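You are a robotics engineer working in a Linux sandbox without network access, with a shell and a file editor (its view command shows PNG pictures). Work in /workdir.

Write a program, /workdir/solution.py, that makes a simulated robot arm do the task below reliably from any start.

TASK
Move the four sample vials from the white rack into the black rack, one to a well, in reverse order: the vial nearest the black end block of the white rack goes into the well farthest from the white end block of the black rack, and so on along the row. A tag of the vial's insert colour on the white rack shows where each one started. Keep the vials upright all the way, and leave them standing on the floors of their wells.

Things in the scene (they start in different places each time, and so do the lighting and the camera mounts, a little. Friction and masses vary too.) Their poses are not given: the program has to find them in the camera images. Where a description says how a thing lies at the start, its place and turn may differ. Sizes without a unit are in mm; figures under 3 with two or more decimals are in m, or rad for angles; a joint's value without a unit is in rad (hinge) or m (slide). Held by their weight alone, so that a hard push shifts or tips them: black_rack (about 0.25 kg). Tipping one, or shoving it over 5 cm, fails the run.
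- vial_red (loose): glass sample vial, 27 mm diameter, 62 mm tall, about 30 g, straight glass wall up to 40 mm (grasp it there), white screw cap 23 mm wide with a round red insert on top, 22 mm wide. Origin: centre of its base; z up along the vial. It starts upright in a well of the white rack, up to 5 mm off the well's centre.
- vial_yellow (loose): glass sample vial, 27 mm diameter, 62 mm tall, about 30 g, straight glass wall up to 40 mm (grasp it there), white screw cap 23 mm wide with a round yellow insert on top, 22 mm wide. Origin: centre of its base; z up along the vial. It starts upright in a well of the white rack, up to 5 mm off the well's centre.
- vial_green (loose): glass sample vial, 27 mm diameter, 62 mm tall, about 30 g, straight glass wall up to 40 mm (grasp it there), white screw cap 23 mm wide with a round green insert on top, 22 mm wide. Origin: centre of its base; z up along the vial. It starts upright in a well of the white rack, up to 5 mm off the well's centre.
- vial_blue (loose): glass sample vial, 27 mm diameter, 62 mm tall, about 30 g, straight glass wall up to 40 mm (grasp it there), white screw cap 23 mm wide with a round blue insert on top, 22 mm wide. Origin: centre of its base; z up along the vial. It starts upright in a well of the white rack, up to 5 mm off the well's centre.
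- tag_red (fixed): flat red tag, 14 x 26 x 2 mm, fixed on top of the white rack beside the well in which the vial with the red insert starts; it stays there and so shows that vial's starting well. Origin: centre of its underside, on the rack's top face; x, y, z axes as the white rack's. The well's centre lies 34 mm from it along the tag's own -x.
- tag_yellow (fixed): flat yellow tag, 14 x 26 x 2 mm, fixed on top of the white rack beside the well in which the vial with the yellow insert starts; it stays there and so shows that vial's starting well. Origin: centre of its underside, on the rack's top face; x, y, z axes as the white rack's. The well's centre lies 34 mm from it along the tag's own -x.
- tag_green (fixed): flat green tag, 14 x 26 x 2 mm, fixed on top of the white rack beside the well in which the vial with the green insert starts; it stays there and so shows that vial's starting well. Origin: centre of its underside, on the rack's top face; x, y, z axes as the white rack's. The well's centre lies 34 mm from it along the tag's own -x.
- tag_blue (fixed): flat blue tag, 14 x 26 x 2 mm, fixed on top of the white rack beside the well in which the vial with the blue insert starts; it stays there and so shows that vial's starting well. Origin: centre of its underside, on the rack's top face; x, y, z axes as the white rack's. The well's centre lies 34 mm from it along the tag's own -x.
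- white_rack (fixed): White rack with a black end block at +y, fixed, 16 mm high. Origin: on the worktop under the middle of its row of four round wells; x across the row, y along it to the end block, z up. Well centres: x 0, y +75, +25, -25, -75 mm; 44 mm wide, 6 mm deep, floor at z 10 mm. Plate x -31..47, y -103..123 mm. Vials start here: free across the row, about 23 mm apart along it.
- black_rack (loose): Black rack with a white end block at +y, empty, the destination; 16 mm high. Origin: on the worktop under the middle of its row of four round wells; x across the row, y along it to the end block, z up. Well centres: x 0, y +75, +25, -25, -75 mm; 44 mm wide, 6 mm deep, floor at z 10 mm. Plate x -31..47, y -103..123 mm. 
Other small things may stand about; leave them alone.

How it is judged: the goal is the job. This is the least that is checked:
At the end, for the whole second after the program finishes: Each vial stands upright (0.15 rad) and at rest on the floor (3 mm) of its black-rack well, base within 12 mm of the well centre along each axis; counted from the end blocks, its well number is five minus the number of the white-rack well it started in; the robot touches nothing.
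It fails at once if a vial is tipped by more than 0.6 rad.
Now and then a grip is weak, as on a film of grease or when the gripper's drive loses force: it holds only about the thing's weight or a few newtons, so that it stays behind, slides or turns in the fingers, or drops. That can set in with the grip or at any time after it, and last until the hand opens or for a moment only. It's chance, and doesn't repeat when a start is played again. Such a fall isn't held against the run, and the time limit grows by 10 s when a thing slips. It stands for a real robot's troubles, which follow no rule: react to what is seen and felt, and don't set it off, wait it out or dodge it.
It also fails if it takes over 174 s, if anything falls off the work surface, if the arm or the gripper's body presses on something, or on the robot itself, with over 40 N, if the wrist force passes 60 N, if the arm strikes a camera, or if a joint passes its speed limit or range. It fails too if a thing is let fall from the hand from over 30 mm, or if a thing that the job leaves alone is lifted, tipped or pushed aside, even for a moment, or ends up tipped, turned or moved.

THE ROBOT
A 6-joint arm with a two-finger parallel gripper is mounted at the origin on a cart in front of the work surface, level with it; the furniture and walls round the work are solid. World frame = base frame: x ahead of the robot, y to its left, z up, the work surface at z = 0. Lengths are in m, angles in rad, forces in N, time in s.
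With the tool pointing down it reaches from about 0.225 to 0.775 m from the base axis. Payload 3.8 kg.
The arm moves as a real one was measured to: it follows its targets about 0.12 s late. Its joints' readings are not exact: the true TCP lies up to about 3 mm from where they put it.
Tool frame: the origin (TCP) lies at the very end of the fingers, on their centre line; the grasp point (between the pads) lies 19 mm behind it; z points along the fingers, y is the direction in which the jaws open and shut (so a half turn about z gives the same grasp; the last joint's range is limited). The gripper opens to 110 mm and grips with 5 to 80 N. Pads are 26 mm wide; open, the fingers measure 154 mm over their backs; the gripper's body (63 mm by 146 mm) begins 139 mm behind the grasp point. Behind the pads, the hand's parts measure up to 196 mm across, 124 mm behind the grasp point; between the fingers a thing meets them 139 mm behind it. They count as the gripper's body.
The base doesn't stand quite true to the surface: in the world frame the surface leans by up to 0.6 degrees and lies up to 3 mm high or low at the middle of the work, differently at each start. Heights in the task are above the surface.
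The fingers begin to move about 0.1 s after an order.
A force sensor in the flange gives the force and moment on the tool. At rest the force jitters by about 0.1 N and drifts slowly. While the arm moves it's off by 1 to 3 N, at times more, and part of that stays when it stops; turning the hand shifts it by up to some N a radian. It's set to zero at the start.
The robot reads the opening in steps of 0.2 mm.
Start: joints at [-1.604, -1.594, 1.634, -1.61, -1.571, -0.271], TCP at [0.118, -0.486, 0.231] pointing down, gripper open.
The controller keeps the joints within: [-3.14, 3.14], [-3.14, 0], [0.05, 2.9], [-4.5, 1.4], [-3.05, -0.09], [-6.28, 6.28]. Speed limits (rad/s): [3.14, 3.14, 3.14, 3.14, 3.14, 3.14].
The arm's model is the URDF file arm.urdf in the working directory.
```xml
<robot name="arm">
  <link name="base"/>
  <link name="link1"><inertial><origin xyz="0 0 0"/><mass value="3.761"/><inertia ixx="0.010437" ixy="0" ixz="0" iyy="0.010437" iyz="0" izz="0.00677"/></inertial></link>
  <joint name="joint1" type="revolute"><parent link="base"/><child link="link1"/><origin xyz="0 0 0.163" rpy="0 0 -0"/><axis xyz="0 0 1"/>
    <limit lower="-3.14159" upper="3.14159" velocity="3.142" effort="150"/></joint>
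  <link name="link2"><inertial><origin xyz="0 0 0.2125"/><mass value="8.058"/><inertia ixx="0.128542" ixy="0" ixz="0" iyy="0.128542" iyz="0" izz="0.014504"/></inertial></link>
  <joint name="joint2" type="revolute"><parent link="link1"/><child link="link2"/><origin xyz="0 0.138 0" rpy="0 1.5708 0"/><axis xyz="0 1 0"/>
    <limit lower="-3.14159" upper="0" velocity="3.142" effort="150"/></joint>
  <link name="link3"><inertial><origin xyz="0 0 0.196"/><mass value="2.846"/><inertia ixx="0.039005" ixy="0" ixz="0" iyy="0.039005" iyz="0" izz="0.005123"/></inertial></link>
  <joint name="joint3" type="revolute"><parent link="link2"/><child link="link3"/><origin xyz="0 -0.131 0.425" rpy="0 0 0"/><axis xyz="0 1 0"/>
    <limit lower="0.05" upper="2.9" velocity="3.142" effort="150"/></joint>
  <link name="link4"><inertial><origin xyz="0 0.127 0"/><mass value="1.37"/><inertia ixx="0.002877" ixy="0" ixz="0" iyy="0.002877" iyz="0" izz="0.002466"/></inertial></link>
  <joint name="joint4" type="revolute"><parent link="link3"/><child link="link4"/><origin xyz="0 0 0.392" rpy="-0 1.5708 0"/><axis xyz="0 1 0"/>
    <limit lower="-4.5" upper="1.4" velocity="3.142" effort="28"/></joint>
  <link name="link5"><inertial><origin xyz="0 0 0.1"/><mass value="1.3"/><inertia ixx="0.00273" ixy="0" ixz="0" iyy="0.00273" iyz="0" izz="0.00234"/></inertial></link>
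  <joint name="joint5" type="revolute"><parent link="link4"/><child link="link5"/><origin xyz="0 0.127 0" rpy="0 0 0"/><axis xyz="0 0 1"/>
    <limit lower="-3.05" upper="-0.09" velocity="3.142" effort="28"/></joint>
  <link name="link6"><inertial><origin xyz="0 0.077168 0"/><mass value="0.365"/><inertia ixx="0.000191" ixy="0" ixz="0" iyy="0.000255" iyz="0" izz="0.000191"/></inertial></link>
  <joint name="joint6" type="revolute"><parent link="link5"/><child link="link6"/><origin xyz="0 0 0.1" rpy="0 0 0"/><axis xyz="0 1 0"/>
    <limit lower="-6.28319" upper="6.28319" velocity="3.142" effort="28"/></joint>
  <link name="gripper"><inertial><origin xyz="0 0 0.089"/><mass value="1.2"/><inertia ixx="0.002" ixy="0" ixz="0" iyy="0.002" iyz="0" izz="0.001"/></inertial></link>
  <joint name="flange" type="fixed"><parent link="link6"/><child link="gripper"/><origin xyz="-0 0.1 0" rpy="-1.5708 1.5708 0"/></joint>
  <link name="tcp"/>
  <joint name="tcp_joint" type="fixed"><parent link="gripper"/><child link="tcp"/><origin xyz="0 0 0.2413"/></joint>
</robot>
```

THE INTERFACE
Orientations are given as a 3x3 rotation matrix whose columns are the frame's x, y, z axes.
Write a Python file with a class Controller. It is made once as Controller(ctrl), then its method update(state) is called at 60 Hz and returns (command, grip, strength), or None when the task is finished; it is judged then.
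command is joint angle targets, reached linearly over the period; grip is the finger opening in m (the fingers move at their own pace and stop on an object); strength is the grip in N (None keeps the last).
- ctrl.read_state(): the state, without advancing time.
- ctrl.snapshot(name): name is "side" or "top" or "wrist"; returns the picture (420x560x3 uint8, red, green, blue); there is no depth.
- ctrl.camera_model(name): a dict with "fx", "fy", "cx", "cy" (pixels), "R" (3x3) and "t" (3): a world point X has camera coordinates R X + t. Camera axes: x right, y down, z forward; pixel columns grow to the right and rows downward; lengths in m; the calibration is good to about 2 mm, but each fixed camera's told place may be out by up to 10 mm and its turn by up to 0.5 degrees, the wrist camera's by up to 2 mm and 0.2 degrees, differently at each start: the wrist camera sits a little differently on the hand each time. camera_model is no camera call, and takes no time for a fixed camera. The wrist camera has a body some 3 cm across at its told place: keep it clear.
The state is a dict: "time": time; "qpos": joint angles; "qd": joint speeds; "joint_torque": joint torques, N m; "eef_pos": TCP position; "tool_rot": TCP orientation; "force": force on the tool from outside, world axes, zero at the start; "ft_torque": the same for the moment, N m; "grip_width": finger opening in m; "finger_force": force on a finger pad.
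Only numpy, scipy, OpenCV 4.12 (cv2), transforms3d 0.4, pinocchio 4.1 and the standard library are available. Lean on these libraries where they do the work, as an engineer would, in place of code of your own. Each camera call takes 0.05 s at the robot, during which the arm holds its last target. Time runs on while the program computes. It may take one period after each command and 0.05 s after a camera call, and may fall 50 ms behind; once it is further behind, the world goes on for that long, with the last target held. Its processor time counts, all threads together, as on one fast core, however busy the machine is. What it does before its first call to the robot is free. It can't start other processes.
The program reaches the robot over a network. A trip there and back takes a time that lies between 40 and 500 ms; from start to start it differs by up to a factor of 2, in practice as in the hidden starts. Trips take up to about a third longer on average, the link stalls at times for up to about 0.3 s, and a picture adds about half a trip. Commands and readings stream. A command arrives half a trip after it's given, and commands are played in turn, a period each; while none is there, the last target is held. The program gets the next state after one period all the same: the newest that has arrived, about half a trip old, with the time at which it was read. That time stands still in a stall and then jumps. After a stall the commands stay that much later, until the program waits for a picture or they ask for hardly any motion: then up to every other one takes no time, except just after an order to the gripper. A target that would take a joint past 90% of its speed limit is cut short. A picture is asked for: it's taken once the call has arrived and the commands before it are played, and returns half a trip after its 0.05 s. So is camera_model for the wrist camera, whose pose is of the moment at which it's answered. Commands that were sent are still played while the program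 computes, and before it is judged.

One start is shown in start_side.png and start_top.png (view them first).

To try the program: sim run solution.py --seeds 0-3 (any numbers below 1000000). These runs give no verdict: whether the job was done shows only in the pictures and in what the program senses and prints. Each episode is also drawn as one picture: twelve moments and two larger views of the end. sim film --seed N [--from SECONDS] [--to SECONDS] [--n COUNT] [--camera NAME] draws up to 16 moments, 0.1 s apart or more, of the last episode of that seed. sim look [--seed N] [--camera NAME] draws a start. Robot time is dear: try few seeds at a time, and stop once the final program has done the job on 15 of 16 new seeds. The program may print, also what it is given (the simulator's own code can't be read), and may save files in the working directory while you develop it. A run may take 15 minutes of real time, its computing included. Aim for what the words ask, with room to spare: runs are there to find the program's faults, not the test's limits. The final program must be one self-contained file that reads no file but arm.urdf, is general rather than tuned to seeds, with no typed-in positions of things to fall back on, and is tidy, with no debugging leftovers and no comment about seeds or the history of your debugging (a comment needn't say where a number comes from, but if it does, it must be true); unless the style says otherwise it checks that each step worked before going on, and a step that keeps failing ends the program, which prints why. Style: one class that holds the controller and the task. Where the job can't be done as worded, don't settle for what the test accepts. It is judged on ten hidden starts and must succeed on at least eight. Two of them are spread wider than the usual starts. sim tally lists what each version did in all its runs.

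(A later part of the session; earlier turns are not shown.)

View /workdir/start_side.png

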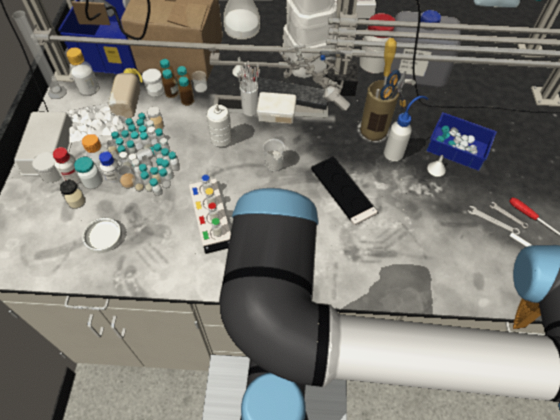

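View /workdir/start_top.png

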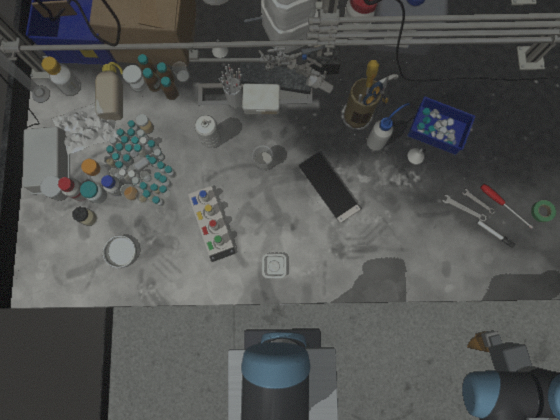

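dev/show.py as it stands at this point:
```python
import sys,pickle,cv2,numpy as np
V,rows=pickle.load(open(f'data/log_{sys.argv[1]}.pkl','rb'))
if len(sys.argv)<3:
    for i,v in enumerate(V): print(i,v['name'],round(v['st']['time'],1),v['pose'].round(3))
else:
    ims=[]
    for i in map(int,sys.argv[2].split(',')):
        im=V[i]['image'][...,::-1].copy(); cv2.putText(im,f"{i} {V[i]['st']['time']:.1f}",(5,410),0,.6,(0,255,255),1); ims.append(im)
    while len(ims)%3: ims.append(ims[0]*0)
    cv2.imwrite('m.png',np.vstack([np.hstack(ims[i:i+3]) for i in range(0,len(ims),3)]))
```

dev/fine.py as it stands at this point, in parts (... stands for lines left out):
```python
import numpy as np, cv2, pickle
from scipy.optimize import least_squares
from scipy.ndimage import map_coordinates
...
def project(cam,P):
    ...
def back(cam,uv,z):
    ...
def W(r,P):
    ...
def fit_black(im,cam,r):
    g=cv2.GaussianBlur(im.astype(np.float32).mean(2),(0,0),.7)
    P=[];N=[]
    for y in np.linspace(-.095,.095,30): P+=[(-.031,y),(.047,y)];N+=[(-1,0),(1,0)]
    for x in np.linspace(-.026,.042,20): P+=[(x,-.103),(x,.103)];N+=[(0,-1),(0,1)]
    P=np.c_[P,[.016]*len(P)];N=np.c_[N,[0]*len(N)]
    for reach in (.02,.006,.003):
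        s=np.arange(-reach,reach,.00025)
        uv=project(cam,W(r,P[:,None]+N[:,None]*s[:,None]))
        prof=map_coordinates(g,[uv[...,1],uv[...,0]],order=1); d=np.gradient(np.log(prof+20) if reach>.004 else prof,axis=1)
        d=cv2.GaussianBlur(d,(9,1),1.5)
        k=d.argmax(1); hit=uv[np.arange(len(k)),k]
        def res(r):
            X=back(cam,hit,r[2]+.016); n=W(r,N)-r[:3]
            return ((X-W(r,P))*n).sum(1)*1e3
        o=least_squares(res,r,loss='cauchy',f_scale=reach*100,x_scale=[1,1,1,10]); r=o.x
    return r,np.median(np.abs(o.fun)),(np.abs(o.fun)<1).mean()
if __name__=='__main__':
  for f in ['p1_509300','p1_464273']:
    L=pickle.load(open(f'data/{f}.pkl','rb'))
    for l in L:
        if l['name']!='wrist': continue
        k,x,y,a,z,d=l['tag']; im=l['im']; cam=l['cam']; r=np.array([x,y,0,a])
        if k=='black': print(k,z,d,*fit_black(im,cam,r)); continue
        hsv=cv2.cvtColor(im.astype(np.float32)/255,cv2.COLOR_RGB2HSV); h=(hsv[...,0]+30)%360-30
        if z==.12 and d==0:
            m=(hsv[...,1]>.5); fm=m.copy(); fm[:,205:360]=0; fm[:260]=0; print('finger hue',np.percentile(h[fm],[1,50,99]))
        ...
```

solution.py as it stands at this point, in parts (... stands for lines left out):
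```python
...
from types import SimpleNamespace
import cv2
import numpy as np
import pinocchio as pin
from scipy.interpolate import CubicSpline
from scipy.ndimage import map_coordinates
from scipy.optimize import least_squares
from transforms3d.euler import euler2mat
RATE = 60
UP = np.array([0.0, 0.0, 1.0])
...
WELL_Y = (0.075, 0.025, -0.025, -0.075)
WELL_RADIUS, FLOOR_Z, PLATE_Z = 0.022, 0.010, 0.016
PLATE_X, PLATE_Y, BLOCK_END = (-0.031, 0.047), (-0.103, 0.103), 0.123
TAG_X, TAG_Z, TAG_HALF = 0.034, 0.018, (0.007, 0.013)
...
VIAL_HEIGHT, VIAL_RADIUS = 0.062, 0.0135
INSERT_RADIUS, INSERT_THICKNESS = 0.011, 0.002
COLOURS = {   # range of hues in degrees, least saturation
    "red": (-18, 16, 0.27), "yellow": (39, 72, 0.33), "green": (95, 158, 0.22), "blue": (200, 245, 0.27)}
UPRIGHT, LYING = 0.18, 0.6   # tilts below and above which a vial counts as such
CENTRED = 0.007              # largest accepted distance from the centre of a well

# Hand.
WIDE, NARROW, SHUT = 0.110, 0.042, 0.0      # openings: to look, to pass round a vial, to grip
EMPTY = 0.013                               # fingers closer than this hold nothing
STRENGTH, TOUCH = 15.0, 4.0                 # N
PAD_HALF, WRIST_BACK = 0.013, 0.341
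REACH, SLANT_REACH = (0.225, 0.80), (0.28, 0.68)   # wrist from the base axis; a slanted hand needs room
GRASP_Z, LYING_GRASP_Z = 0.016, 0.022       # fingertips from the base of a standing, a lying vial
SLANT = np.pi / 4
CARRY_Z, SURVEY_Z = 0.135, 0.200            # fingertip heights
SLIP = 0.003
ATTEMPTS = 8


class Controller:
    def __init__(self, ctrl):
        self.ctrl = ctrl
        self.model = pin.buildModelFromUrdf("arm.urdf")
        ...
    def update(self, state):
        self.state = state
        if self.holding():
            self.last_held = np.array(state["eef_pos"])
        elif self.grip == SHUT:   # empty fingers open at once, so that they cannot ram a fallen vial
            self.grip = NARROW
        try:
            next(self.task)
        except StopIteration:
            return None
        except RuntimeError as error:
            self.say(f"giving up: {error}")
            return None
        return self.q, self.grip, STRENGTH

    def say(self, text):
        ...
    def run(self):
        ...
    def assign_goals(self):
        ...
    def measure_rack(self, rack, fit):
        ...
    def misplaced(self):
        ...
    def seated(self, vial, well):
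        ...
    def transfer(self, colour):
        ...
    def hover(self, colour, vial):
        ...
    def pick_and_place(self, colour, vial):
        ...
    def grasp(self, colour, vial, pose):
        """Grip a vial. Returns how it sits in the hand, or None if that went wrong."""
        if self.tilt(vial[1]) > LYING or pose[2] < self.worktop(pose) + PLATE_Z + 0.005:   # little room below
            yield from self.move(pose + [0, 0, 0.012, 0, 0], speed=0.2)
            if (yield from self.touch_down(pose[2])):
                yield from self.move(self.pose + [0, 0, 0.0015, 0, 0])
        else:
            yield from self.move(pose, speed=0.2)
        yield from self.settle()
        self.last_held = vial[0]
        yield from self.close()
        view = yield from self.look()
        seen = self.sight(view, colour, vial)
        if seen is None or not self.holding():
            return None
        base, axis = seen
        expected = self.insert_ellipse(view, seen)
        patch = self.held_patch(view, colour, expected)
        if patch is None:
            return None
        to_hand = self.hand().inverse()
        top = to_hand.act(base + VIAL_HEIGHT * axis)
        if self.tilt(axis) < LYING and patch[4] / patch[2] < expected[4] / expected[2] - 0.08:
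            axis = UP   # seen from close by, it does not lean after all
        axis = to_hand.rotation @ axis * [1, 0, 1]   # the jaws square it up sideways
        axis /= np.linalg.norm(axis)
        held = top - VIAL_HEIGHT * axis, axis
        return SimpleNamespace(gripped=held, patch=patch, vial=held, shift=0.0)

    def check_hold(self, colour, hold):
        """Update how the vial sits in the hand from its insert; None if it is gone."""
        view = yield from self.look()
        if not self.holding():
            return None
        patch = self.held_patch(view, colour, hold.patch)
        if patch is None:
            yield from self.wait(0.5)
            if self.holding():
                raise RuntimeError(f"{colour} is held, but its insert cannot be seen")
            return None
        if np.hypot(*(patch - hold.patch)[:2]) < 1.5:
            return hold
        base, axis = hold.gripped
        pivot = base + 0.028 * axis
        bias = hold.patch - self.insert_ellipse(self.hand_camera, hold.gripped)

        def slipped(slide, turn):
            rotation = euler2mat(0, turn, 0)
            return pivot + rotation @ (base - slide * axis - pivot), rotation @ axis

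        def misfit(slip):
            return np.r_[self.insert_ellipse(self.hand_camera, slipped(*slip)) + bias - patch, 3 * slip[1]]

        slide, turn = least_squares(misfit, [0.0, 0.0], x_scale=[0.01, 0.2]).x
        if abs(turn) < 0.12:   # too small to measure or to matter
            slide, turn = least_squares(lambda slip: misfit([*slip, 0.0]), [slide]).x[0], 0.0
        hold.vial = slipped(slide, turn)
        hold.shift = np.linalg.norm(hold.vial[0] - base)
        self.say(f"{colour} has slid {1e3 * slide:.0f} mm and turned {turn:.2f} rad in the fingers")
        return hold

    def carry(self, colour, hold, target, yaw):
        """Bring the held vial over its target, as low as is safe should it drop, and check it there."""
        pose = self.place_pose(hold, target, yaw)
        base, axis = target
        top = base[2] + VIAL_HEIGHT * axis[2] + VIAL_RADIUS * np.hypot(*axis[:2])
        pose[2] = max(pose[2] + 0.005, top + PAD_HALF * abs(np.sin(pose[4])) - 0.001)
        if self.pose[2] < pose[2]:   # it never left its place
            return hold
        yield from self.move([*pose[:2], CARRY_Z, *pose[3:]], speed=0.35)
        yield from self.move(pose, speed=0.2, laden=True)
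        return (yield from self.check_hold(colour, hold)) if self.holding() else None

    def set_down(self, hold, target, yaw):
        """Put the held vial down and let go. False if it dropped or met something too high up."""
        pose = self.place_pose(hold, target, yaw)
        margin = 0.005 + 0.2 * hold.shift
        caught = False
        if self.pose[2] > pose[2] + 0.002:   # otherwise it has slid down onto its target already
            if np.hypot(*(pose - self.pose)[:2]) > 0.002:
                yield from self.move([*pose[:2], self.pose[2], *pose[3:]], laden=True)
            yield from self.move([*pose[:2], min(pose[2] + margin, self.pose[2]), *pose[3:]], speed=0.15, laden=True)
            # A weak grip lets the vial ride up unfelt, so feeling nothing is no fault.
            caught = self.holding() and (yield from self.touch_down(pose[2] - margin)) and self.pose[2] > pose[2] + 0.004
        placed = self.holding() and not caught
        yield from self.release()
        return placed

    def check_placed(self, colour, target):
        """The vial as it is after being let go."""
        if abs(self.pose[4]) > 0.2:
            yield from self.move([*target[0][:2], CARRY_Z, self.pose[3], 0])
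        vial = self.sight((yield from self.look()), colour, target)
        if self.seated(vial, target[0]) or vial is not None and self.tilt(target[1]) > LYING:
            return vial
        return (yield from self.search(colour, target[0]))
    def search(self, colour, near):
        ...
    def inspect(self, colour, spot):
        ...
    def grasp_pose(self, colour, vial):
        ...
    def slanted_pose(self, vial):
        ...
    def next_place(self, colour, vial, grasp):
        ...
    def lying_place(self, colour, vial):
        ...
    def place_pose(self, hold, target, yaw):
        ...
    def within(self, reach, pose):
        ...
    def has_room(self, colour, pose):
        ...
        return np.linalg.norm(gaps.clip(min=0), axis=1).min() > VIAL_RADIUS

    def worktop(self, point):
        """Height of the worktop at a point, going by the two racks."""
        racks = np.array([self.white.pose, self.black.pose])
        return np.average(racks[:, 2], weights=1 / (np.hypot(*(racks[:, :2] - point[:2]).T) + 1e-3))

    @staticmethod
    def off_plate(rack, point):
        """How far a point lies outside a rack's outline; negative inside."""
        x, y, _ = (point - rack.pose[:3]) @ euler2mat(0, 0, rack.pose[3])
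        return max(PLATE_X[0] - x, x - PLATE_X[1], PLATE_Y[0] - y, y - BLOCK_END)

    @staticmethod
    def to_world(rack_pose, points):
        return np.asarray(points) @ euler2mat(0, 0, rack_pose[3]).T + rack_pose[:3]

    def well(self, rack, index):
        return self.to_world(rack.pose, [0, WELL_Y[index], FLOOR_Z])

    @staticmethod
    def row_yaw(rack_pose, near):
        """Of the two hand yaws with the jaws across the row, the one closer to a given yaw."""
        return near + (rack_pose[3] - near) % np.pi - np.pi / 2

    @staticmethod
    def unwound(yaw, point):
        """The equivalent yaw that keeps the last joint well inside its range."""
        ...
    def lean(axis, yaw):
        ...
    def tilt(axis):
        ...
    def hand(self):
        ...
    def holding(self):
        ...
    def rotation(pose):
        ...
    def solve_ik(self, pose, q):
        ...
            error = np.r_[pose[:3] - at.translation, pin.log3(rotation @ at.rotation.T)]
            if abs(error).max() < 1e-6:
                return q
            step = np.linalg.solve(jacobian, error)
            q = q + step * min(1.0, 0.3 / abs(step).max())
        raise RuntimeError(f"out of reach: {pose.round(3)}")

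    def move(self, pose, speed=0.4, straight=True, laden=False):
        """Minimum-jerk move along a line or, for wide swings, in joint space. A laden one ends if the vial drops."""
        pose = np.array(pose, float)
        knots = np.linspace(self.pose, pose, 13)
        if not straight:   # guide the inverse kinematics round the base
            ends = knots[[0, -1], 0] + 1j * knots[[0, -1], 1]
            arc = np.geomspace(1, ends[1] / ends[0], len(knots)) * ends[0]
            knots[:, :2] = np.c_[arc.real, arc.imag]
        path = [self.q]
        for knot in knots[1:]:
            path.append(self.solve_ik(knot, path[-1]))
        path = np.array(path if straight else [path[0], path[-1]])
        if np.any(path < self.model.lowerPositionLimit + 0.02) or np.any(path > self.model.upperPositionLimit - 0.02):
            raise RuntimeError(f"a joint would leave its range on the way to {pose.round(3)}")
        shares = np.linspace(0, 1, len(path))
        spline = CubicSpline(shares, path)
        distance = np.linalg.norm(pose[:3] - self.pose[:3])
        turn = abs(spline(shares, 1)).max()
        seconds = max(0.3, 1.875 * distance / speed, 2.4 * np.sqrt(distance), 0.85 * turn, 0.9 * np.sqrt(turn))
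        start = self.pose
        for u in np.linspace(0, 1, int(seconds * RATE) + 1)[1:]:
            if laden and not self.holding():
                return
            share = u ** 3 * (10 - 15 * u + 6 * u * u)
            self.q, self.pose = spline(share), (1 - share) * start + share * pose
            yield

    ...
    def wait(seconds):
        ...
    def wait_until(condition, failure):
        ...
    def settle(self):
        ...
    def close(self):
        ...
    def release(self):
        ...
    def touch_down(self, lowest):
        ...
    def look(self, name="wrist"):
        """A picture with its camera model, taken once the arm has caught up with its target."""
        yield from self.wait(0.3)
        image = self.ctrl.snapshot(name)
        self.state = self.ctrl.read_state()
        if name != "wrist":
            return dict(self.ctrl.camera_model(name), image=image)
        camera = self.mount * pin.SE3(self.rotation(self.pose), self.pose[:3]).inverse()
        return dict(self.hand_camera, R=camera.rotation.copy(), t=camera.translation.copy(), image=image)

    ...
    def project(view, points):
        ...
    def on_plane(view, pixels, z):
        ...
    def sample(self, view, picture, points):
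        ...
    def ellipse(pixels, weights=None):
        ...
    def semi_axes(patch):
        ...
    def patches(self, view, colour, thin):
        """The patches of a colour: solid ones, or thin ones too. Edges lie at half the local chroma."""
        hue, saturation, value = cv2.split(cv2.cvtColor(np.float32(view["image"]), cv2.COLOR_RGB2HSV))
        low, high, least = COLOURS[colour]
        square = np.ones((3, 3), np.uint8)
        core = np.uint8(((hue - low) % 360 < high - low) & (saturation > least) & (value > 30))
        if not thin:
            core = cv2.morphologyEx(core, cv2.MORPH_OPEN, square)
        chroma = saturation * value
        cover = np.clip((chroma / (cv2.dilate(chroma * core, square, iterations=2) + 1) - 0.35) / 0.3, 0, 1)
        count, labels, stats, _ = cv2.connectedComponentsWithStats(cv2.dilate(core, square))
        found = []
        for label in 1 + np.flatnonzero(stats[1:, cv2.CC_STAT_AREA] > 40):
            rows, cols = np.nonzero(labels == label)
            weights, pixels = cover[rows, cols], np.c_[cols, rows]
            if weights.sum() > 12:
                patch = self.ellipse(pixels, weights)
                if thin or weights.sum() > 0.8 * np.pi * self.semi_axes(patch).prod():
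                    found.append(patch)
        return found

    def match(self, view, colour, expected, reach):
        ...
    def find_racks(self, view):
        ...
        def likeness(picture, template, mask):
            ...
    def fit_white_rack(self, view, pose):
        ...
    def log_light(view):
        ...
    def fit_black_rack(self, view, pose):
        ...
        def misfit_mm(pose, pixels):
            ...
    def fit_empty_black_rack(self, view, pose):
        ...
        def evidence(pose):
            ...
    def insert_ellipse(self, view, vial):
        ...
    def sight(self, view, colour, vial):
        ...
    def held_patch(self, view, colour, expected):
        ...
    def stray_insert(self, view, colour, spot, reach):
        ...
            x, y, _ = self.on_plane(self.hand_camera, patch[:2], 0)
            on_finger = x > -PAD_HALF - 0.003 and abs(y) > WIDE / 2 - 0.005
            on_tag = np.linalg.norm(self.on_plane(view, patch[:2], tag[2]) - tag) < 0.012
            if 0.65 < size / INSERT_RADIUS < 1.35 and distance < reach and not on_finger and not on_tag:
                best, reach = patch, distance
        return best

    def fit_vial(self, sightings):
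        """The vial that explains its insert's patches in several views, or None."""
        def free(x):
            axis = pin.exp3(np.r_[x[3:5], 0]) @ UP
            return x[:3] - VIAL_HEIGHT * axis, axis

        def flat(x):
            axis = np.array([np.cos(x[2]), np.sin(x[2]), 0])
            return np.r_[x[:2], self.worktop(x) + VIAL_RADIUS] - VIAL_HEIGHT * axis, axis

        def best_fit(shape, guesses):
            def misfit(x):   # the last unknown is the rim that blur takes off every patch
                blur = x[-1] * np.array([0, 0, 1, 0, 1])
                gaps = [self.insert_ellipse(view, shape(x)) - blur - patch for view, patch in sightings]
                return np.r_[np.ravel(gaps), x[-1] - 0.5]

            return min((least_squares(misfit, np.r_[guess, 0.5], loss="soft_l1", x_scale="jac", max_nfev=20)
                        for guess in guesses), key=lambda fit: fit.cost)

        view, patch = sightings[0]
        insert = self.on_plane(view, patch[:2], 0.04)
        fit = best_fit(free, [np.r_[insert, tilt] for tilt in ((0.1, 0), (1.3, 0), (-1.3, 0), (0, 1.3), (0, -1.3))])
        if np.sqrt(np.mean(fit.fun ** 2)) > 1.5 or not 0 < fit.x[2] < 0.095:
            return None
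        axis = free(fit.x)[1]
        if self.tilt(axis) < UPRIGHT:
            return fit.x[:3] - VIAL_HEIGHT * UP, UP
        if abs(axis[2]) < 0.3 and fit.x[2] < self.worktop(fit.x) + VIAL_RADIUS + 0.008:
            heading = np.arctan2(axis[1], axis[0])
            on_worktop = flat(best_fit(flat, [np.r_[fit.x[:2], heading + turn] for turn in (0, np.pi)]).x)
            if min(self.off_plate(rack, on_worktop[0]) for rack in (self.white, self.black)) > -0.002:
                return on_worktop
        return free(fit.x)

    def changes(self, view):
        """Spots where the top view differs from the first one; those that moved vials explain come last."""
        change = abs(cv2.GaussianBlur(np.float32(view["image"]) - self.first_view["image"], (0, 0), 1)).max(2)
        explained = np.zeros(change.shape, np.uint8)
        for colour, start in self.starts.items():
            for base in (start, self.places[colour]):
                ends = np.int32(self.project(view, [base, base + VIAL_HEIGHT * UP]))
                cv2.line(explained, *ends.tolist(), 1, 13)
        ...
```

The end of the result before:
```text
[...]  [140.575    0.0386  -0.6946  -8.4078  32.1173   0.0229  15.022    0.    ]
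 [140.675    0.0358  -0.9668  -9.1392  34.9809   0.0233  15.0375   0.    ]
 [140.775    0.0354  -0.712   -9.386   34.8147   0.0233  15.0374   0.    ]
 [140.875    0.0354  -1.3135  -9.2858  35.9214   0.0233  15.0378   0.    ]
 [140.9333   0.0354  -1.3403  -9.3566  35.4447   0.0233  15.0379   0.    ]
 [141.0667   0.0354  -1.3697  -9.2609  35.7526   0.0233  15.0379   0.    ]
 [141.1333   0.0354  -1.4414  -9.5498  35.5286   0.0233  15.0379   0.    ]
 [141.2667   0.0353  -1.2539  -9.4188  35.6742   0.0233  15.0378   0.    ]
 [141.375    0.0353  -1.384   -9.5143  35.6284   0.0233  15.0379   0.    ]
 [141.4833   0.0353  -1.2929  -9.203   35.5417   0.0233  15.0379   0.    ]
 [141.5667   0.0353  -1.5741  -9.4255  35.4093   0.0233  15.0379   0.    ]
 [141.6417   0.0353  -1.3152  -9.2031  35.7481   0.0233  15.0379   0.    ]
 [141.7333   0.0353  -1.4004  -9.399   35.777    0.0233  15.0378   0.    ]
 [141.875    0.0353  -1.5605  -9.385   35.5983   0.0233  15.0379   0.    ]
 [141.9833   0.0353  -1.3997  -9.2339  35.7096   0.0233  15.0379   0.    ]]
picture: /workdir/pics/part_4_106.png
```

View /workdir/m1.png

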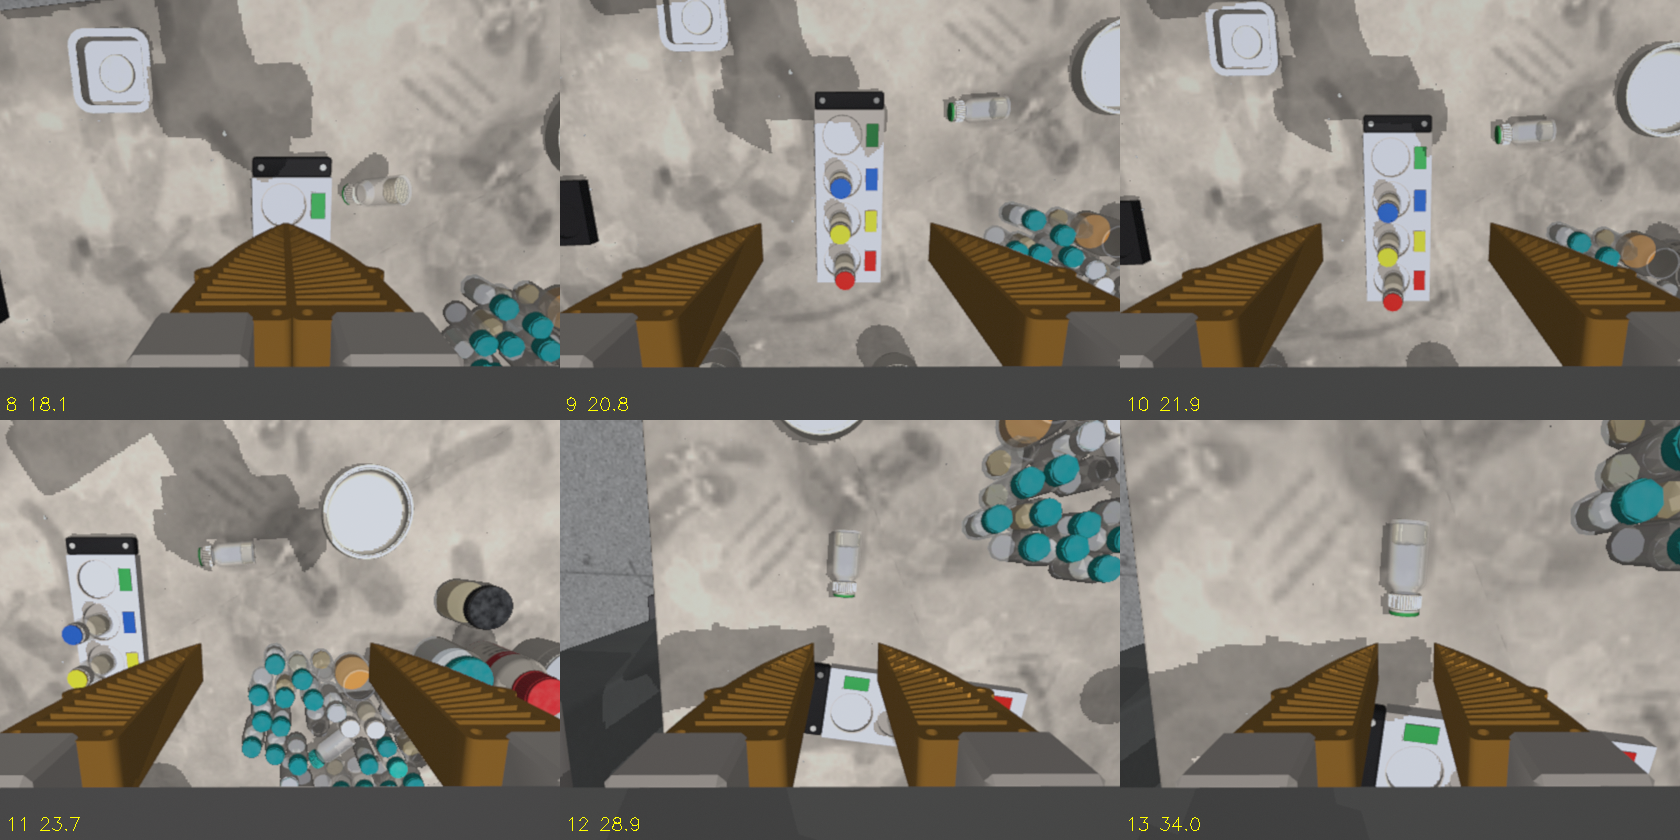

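```bash
cd /workdir; python3 - <<'E'
exec(open('dev/ed.py').read())
rep('STRENGTH, TOUCH = 15.0, 4.0                 # N','STRENGTH, TOUCH, BUMP = 12.0, 4.0, 10.0     # N: the grip; contact while creeping, while descending')
rep('''        if self.tilt(vial[1]) > LYING or pose[2] < self.worktop(pose) + PLATE_Z + 0.005:   # little room below
            yield from self.move(pose + [0, 0, 0.012, 0, 0], speed=0.2)
            if (yield from self.touch_down(pose[2])):
                yield from self.move(self.pose + [0, 0, 0.0015, 0, 0])
        else:
            yield from self.move(pose, speed=0.2)
        yield from self.settle()
        self.last_held = vial[0]
        yield from self.close()
''','''        self.last_held = vial[0]
        tight = self.tilt(vial[1]) > LYING or pose[2] < self.worktop(pose) + PLATE_Z + 0.005
        if not (yield from self.descend(pose + [0, 0, 0.010 * tight, 0, 0])):
            return None
        if tight and (yield from self.touch_down(pose[2])):
            yield from self.move(self.pose + [0, 0, 0.0015, 0, 0])
        yield from self.close()
''')
rep('''        yield from self.move(pose, speed=0.2, laden=True)
        return (yield from self.check_hold(colour, hold)) if self.holding() else None
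''','''        if self.holding():
            yield from self.descend(pose)
        return (yield from self.check_hold(colour, hold)) if self.holding() else None
''')
sub('set_down','''
    def set_down(self, hold, target, yaw):
        """Put the held vial down and let go. False if it dropped or met something too high up."""
        pose = self.place_pose(hold, target, yaw)
        margin = 0.005 + 0.2 * hold.shift
        placed = True
        if self.pose[2] > pose[2] + 0.002:   # otherwise it has slid down onto its target already
            if np.hypot(*(pose - self.pose)[:2]) > 0.002:
                yield from self.move([*pose[:2], self.pose[2], *pose[3:]])
            above = [*pose[:2], min(pose[2] + margin, self.pose[2]), *pose[3:]]
            placed = self.holding() and (yield from self.descend(above))
            # A weak grip lets the vial ride up unfelt, so feeling nothing is no fault.
            if placed and (yield from self.touch_down(pose[2] - margin)):
                placed = self.pose[2] < pose[2] + 0.0045
        placed = placed and self.holding()
        yield from self.release()
        return placed
''')
rep('''    def move(self, pose, speed=0.4, straight=True, laden=False):
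        """Minimum-jerk move along a line or, for wide swings, in joint space. A laden one ends if the vial drops."""
''','''    def move(self, pose, speed=0.4, straight=True, stop=lambda: False):
        """Minimum-jerk move along a straight line or, for wide swings, straight in joint space."""
''')
rep('''            if laden and not self.holding():
''','''            if stop():
''')
rep('''    @staticmethod
    def wait(seconds):
        for _ in range(round(seconds * RATE)):
            yield

    @staticmethod
    def wait_until(condition, failure):
        for _ in range(3 * RATE):
            if condition():
                return
            yield
        raise RuntimeError(failure)
''','''    @staticmethod
    def wait_until(condition, failure=None, seconds=3.0):
        """Wait for a condition. If a failure is named, running out of time ends the task."""
        for _ in range(round(seconds * RATE)):
            if condition():
                return
            yield
        if failure:
            raise RuntimeError(failure)
''')
sub('settle','''
    def arrived(self):
        return np.linalg.norm(self.state["eef_pos"] - self.pose[:3]) < 5e-4
''')
sub('touch_down','''
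    def descend(self, pose):
        """Go down to a pose. False, and stopped short, if the hand meets something or loses its vial."""
        rest, laden = self.state["force"][2], self.holding()

        def trouble():
            return self.state["force"][2] - rest > BUMP or self.holding() != laden

        yield from self.move(pose, speed=0.2, stop=trouble)
        yield from self.wait_until(lambda: trouble() or self.arrived(), "the arm does not reach its target")
        if not trouble():
            return True
        yield from self.back_off()
        return False

    def touch_down(self, lowest):
        """Creep down until contact is felt. False if there is none."""
        forces = []
        for _ in range(8):
            yield
            forces.append(self.state["force"][2])
        rest = np.median(forces)

        def touching():
            return self.state["force"][2] - rest > TOUCH

        while self.pose[2] > lowest and not touching():
            self.pose[2] -= CREEP / RATE
            self.q = self.solve_ik(self.pose, self.q)
            yield
        yield from self.wait_until(lambda: touching() or self.arrived(), seconds=1.0)
        if not touching():
            return False
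        yield from self.back_off()
        return True

    def back_off(self):
        """Take back what was commanded beyond the height that the hand last reported."""
        yield from self.move([*self.pose[:2], self.state["eef_pos"][2], *self.pose[3:]])
''')
rep('SLIP = 0.003\n','CREEP = 0.005                               # m/s\nSLIP = 0.003                                # a vial that has moved this far in the hand has slipped\n')
rep('''            yield from self.wait(0.5)
''','''            yield from self.wait_until(lambda: not self.holding(), seconds=0.5)
''')
rep('''        yield from self.wait(0.3)
''','''        yield from self.wait_until(lambda: abs(self.state["qpos"] - self.q).max() < 5e-4, seconds=0.3)
''')
sub('fit_vial','''
    def fit_vial(self, sightings):
        """The vial that explains its insert's patches in several views, or None."""
        def free(x):   # the insert's place, and a turn of the axis from upright
            axis = pin.exp3(np.r_[x[3:5], 0]) @ UP
            return x[:3] - VIAL_HEIGHT * axis, axis

        def flat(x):   # the insert's place and the heading, lying on the worktop
            axis = np.array([np.cos(x[2]), np.sin(x[2]), 0])
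            return np.r_[x[:2], self.worktop(x) + VIAL_RADIUS] - VIAL_HEIGHT * axis, axis

        def best_fit(shape, guesses):
            def misfit(x):   # the last unknown is the rim that blur takes off every patch
                blur = x[-1] * np.array([0, 0, 1, 0, 1])
                gaps = [self.insert_ellipse(view, shape(x)) - blur - patch for view, patch in sightings]
                cap_down = max(0.0, -0.35 - shape(x)[1][2])   # further than it can with its base on a rack
                return np.r_[np.ravel(gaps), x[-1] - 0.5, 100 * cap_down]

            return min((least_squares(misfit, np.r_[guess, 0.5], loss="soft_l1", x_scale="jac", max_nfev=20)
                        for guess in guesses), key=lambda fit: fit.cost)

        view, patch = sightings[0]
        insert = self.on_plane(view, patch[:2], 0.04)
        fit = best_fit(free, [np.r_[insert, tilt] for tilt in ((0.1, 0), (1.3, 0), (-1.3, 0), (0, 1.3), (0, -1.3))])
        insert, axis = fit.x[:3], free(fit.x)[1]
        height = insert[2] - self.worktop(insert)
        if np.sqrt(np.mean(fit.fun ** 2)) > 1.5 or not 0 < height < 0.09:
            return None
        if height > VIAL_HEIGHT - 0.006 and self.tilt(axis) < UPRIGHT:
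            return insert - VIAL_HEIGHT * UP, UP
        if height < VIAL_RADIUS + 0.008:
            heading = np.arctan2(axis[1], axis[0])
            lying = flat(best_fit(flat, [np.r_[insert[:2], heading + turn] for turn in (0, np.pi)]).x)
            if min(self.off_plate(rack, lying[0]) for rack in (self.white, self.black)) > -0.002:
                return lying
        return free(fit.x)
''')
save()
E
cat > dev/refit.py <<'E'
exec(open('dev/off.py').read())
for n,col,spot,ids in (('a51646d2','green',[.48,.3,0],(9,10,11)),('a51646d2','green',[.48,.3,0],(14,15,16)),('4e987057','red',[.6,.1,0],(29,30,31)),('4e987057','red',[.6,.1,0],(44,45,46,47,48)),('4e987057','yellow',[.55,-.15,0],(9,10,11,12,13)),('cc548ba4','blue',[.57,.05,0],(10,11,12)),('cc548ba4','blue',[.57,.05,0],(19,20,21)),('2aa8c885','red',[.55,.13,0],(18,19,20))):
    c,V,r=load(n); S=[(V[i],c.stray_insert(V[i],col,np.array(spot),.25)) for i in ids]; S=[x for x in S if x[1] is not None]
    v=c.fit_vial(S); print(n,col,len(S),v,[c.semi_axes(p).round(1) for _,p in S],[c.semi_axes(c.insert_ellipse(w,v)).round(1) for w,_ in S])
c,V,r=load('4e987057'); print(c.goals['red'],c.patches(V[43],'red',False),c.patches(V[43],'red',True),c.insert_ellipse(V[43],(c.goals['red'],UP)))
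E
python3 dev/refit.py; python3 dev/show.py 4e987057 43,29,33,36,37,28
```

View /workdir/m.png

```text
a51646d2 green 3 (array([0.4727, 0.3653, 0.0116]), array([ 0.0287, -0.9996,  0.    ])) [array([3.8, 9.2]), array([3.1, 8.9]), array([1.3, 9.8])] [array([ 4. , 10.6]), array([ 3.6, 10.3]), array([ 1.4, 11.6])]
a51646d2 green 3 (array([0.4749, 0.3668, 0.0116]), array([ 0.0077, -1.    ,  0.    ])) [array([1.3, 9. ]), array([1.8, 8.9]), array([ 1.5, 10. ])] [array([ 1.7, 10.5]), array([3.1, 9.8]), array([ 1.6, 11.8])]
4e987057 red 3 (array([0.5705, 0.0786, 0.0309]), array([-0.9243, -0.3816,  0.0009])) [array([ 1.7, 10.9]), array([3.1, 9.4]), array([ 1.7, 11.1])] [array([ 1.6, 12.3]), array([ 3.4, 10.4]), array([ 1.7, 12.4])]
4e987057 red 5 (array([0.5876, 0.0972, 0.0129]), array([0., 0., 1.])) [array([10.8, 11.2]), array([10.8, 11.5]), array([10.7, 11.3]), array([11.7, 12.7]), array([10. , 10.2])] [array([11.4, 11.6]), array([11.3, 12.1]), array([11.3, 12.1]), array([12.2, 13.6]), array([10.5, 10.7])]
4e987057 yellow 4 (array([ 0.5557, -0.1474,  0.0104]), array([0., 0., 1.])) [array([10.8, 11. ]), array([10.4, 11.1]), array([11.5, 12.8]), array([ 9.9, 10.3])] [array([11.3, 11.6]), array([11.2, 11.9]), array([12.1, 13.5]), array([10.4, 10.6])]
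cc548ba4 blue 3 (array([0.5713, 0.0523, 0.0092]), array([0., 0., 1.])) [array([10.7, 10.9]), array([10.6, 11.2]), array([10.7, 11.4])] [array([11.2, 11.5]), array([11.2, 11.9]), array([11.2, 12. ])]
cc548ba4 blue 3 (array([0.5566, 0.0358, 0.0194]), array([0.6997, 0.6883, 0.1915])) [array([ 1.4, 10.3]), array([ 1.3, 10.3]), array([ 5.8, 10.3])] [array([ 1.9, 10.9]), array([ 1.1, 11.2]), array([ 6.1, 11.1])]
2aa8c885 red 3 (array([0.5282, 0.1265, 0.0122]), array([0.7834, 0.6215, 0.    ])) [array([ 1.4, 10. ]), array([1.6, 9.9]), array([3.2, 9.4])] [array([ 1.1, 10.9]), array([ 1.5, 11.3]), array([ 3.2, 10.6])]
[0.5886 0.0977 0.0106] [array([283.7838, 221.7949,  11.9964,  -0.8351,  18.8683]), array([  8.7719, 298.7927,  10.7016,  -0.4269,   7.1135])] [array([280.4961, 230.2267,  16.9039,  -2.1469,  25.3711]), array([  8.7719, 298.7927,  10.7016,  -0.4269,   7.1135])] [283.9814 218.7767  13.2498  -0.0044  13.1229]
```

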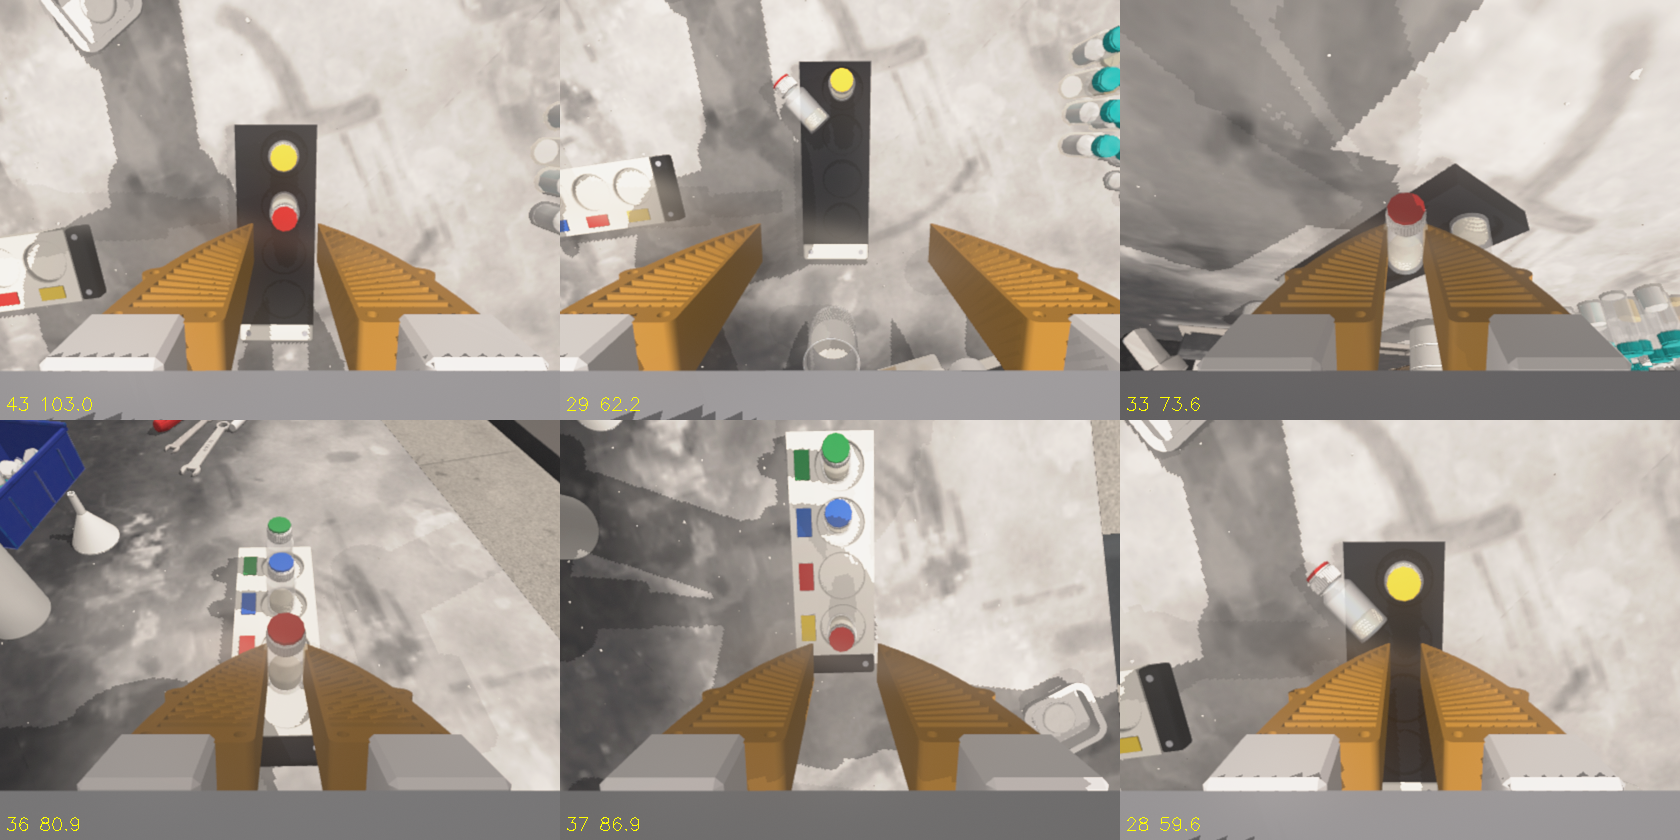

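```bash
cd /workdir; python3 - <<'E'
exec(open('dev/ed.py').read())
rep('''        core = np.uint8(((hue - low) % 360 < high - low) & (saturation > least) & (value > 30))
''','''        chroma = saturation * value
        core = np.uint8(((hue - low) % 360 < high - low) & (saturation > least) & (chroma > 28))
''')
rep('''        chroma = saturation * value
        cover =''','''        cover =''')
save()
E
cat > dev/margins.py <<'E'
exec(open('dev/off.py').read())
import glob,collections
st=collections.defaultdict(list); 
for f in glob.glob('data/obj_*.pkl'):
    n=f[9:17]; c,V,r=load(n); fh=[]
    for i,v in enumerate(V):
        if v['name']!='wrist': continue
        hsv=cv2.cvtColor(np.float32(v['image']),cv2.COLOR_RGB2HSV)
        a=hsv[270:310,:].reshape(-1,3); a=a[(a[:,1]>.45)&(a[:,0]>15)&(a[:,0]<60)]; fh.append(np.percentile(a[:,0],[1,95]))
        for col in COLOURS:
            for base in (c.starts[col],c.goals[col],None):
                e=c.insert_ellipse(v,(base,UP)) if base is not None else c.insert_ellipse(c.hand_camera,(np.array([0,0,.016]),-UP))
                if not(20<e[0]<540 and 20<e[1]<350): continue
                p=c.match(v,col,e,12)
                if p is None: continue
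                u,w=np.round(p[:2]).astype(int); q=hsv[w-4:w+5,u-4:u+5].reshape(-1,3)
                st[col].append([np.median((q[:,0]+30)%360-30),np.median(q[:,1]),np.median(q[:,1]*q[:,2]),np.abs(p-e)[2:].max()/e[2]])
    print(n,'finger hue',np.min(fh),np.max(fh))
for k,v in st.items(): print(k,len(v),np.min(v,0),np.max(v,0))
E
python3 dev/margins.py; python3 dev/refit.py | cut -c1-130;  python3 - <<'E'
exec(open('dev/off.py').read())
c,V,r=load('4e987057'); print(V[43]['image'][228:260:3,284], c.sight(V[43],'red',(c.goals['red'],UP)))
E
```

```text
f27665b9 finger hue 29.491525650024414 47.7676687240599
cc548ba4 finger hue 33.7931022644043 37.77777862548828
2aa8c885 finger hue 30.0 37.272727966308594
8227773b finger hue 31.200000762939453 47.305922698974385
a51646d2 finger hue 32.352943420410156 37.14285659790039
c8f92b83 finger hue 32.19512176513672 38.181819915771484
3ad3e9e7 finger hue 33.60000228881836 37.37704849243164
4e987057 finger hue 30.50847625732422 42.6971960067749
red 164 [ 0.      0.4343 61.      0.0132] [  6.9767   0.801  185.       0.1395]
yellow 176 [43.6956  0.4623 84.      0.013 ] [ 62.2059   0.7383 171.       0.1284]
green 148 [114.5455   0.2564  30.       0.0188] [136.0305   0.6383 136.       0.2059]
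blue 169 [210.7438   0.3318  39.       0.0052] [227.5472   0.7725 167.       0.2162]
a51646d2 green 3 (array([0.4727, 0.3653, 0.0116]), array([ 0.0286, -0.9996,  0.    ])) [array([3.7, 9.3]), array([3.1, 8.9]), arra
a51646d2 green 3 (array([0.4749, 0.3668, 0.0116]), array([ 0.0077, -1.    ,  0.    ])) [array([1.3, 9. ]), array([1.8, 8.9]), arra
4e987057 red 3 (array([0.5705, 0.0786, 0.0309]), array([-0.9243, -0.3816,  0.0009])) [array([ 1.7, 10.9]), array([3.1, 9.4]), arra
4e987057 red 5 (array([0.5876, 0.0972, 0.0129]), array([0., 0., 1.])) [array([10.8, 11.2]), array([10.8, 11.5]), array([10.7, 11.3
4e987057 yellow 4 (array([ 0.5557, -0.1474,  0.0104]), array([0., 0., 1.])) [array([10.8, 11. ]), array([10.4, 11.1]), array([11.5
cc548ba4 blue 3 (array([0.5713, 0.0523, 0.0092]), array([0., 0., 1.])) [array([10.7, 10.9]), array([10.6, 11.2]), array([10.7, 11.
cc548ba4 blue 3 (array([0.5566, 0.0358, 0.0194]), array([0.6997, 0.6883, 0.1915])) [array([ 1.4, 10.3]), array([ 1.3, 10.3]), arra
2aa8c885 red 3 (array([0.5282, 0.1265, 0.0122]), array([0.7834, 0.6215, 0.    ])) [array([ 1.4, 10. ]), array([1.6, 9.9]), array([
[0.5886 0.0977 0.0106] [array([284.1568, 218.539 ,  12.7995,  -0.0173,  12.4583]), array([  8.7719, 298.7927,  10.7016,  -0.4269, 
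[[220  68  62]
 [137  63  58]
 [ 79  63  58]
 [ 80  63  58]
 [ 79  61  56]
 [ 79  62  56]
 [ 76  60  54]
 [ 71  56  51]
 [ 68  55  50]
 [ 65  53  50]
 [ 62  51  47]] (array([0.5885, 0.0979, 0.0106]), array([0., 0., 1.]))
```

```bash
cd /workdir; python3 - <<'E'
exec(open('dev/off.py').read())
import glob
out=[]
for f in glob.glob('data/obj_*.pkl'):
    n=f[9:17]; c,V,r=load(n); best=(0,0)
    for i,v in enumerate(V):
        if v['name']!='wrist': continue
        hsv=cv2.cvtColor(np.float32(v['image']),cv2.COLOR_RGB2HSV)
        a=hsv[225:320,:].reshape(-1,3); k=((a[:,1]>.33)&(a[:,0]>39)&(a[:,0]<72)).sum(); best=max(best,(k,i))
        for col in COLOURS:
            for base in (c.starts[col],c.goals[col],None):
                e=c.insert_ellipse(v,(base,UP)) if base is not None else c.insert_ellipse(c.hand_camera,(np.array([0,0,.016]),-UP))
                if not(20<e[0]<540 and 20<e[1]<350): continue
                p=c.match(v,col,e,12)
                if p is None: continue
                u,w=np.round(p[:2]).astype(int); q=hsv[w-4:w+5,u-4:u+5].reshape(-1,3)
                s,ch,er=np.median(q[:,1]),np.median(q[:,1]*q[:,2]),np.abs(p-e)[2:].max()/e[2]
                if s<.34 or ch<42 or er>.15: print(n,i,col,round(s,2),ch,round(er,2),p.round(1)); out.append((n,i))
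    print(n,'yellowish',best)
    if best[0]>3000: out.append((n,best[1]))
out=list(dict.fromkeys(out)); out=out[::max(1,len(out)//9+ (len(out)%9>0))][:9]; print(out)
ims=[load(n)[1][i]['image'][...,::-1] for n,i in out]
while len(ims)%3: ims.append(ims[0]*0)
cv2.imwrite('m.png',np.vstack([np.hstack(ims[i:i+3]) for i in range(0,len(ims),3)]))
E
```

View /workdir/m.png

```text
f27665b9 5 green 0.35 35.0 0.06 [279.3 217.   12.4   0.2  12.7]
f27665b9 6 green 0.43 40.0 0.06 [285.5 265.7  20.    0.   18.9]
f27665b9 6 green 0.43 40.0 0.07 [285.5 265.7  20.    0.   18.9]
f27665b9 7 green 0.42 40.0 0.02 [285.5 265.7  20.    0.   18.9]
f27665b9 7 green 0.42 40.0 0.07 [285.5 265.7  20.    0.   18.9]
f27665b9 8 green 0.4 38.0 0.06 [285.5 265.8  20.    0.   19. ]
f27665b9 23 blue 0.39 39.0 0.1 [285.6 222.5  12.1  -0.1  11.8]
f27665b9 yellowish (np.int64(1543), 18)
cc548ba4 14 blue 0.74 116.0 0.18 [287.  264.9  19.8  -0.2  16.6]
cc548ba4 15 blue 0.74 116.0 0.18 [286.9 264.7  19.8  -0.1  16.6]
cc548ba4 16 blue 0.74 114.00001 0.18 [286.9 264.8  19.8  -0.2  16.6]
cc548ba4 17 blue 0.73 90.0 0.19 [286.9 264.9  19.8  -0.2  16.4]
cc548ba4 yellowish (np.int64(1462), 39)
2aa8c885 yellowish (np.int64(1433), 40)
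8227773b 4 green 0.26 29.999998 0.21 [282.6 187.7  12.9  -0.2  10.7]
8227773b 6 green 0.33 41.0 0.06 [287.5  65.6  22.4  -0.2  23.9]
8227773b 7 green 0.33 40.0 0.06 [287.1  70.3  20.8  -0.1  22.1]
8227773b 8 green 0.35 40.0 0.07 [285.7  92.6  13.4  -0.1  14.1]
8227773b 11 green 0.34 37.0 0.07 [282.5 158.9  12.9   0.   13. ]
8227773b 14 green 0.34 38.0 0.06 [282.8 155.8  12.9   0.   13.1]
8227773b 18 green 0.32 36.0 0.07 [285.  265.8  20.3   0.   18.9]
8227773b 18 green 0.32 36.0 0.07 [285.  265.8  20.3   0.   18.9]
8227773b 19 green 0.31 36.0 0.04 [284.9 265.4  20.4   0.   18.6]
8227773b 19 green 0.31 36.0 0.08 [284.9 265.4  20.4   0.   18.6]
8227773b 20 green 0.31 34.0 0.07 [285.  265.6  20.3   0.   18.8]
8227773b yellowish (np.int64(1494), 6)
a51646d2 6 blue 0.76 149.0 0.22 [282.  354.   19.1  -0.   14.4]
a51646d2 yellowish (np.int64(1444), 50)
c8f92b83 yellowish (np.int64(1401), 18)
3ad3e9e7 yellowish (np.int64(1462), 24)
4e987057 11 green 0.48 93.0 0.19 [193.8 286.4   8.5  -0.5   8.8]
4e987057 45 blue 0.33 70.0 0.13 [ 41.5 209.8  10.1   0.6   9.9]
4e987057 53 blue 0.56 110.00001 0.17 [285.1 254.8  17.2   0.   17. ]
4e987057 yellowish (np.int64(1385), 6)
[('f27665b9', 5), ('f27665b9', 8), ('cc548ba4', 15), ('8227773b', 4), ('8227773b', 8), ('8227773b', 18), ('a51646d2', 6), ('4e987057', 53)]
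```

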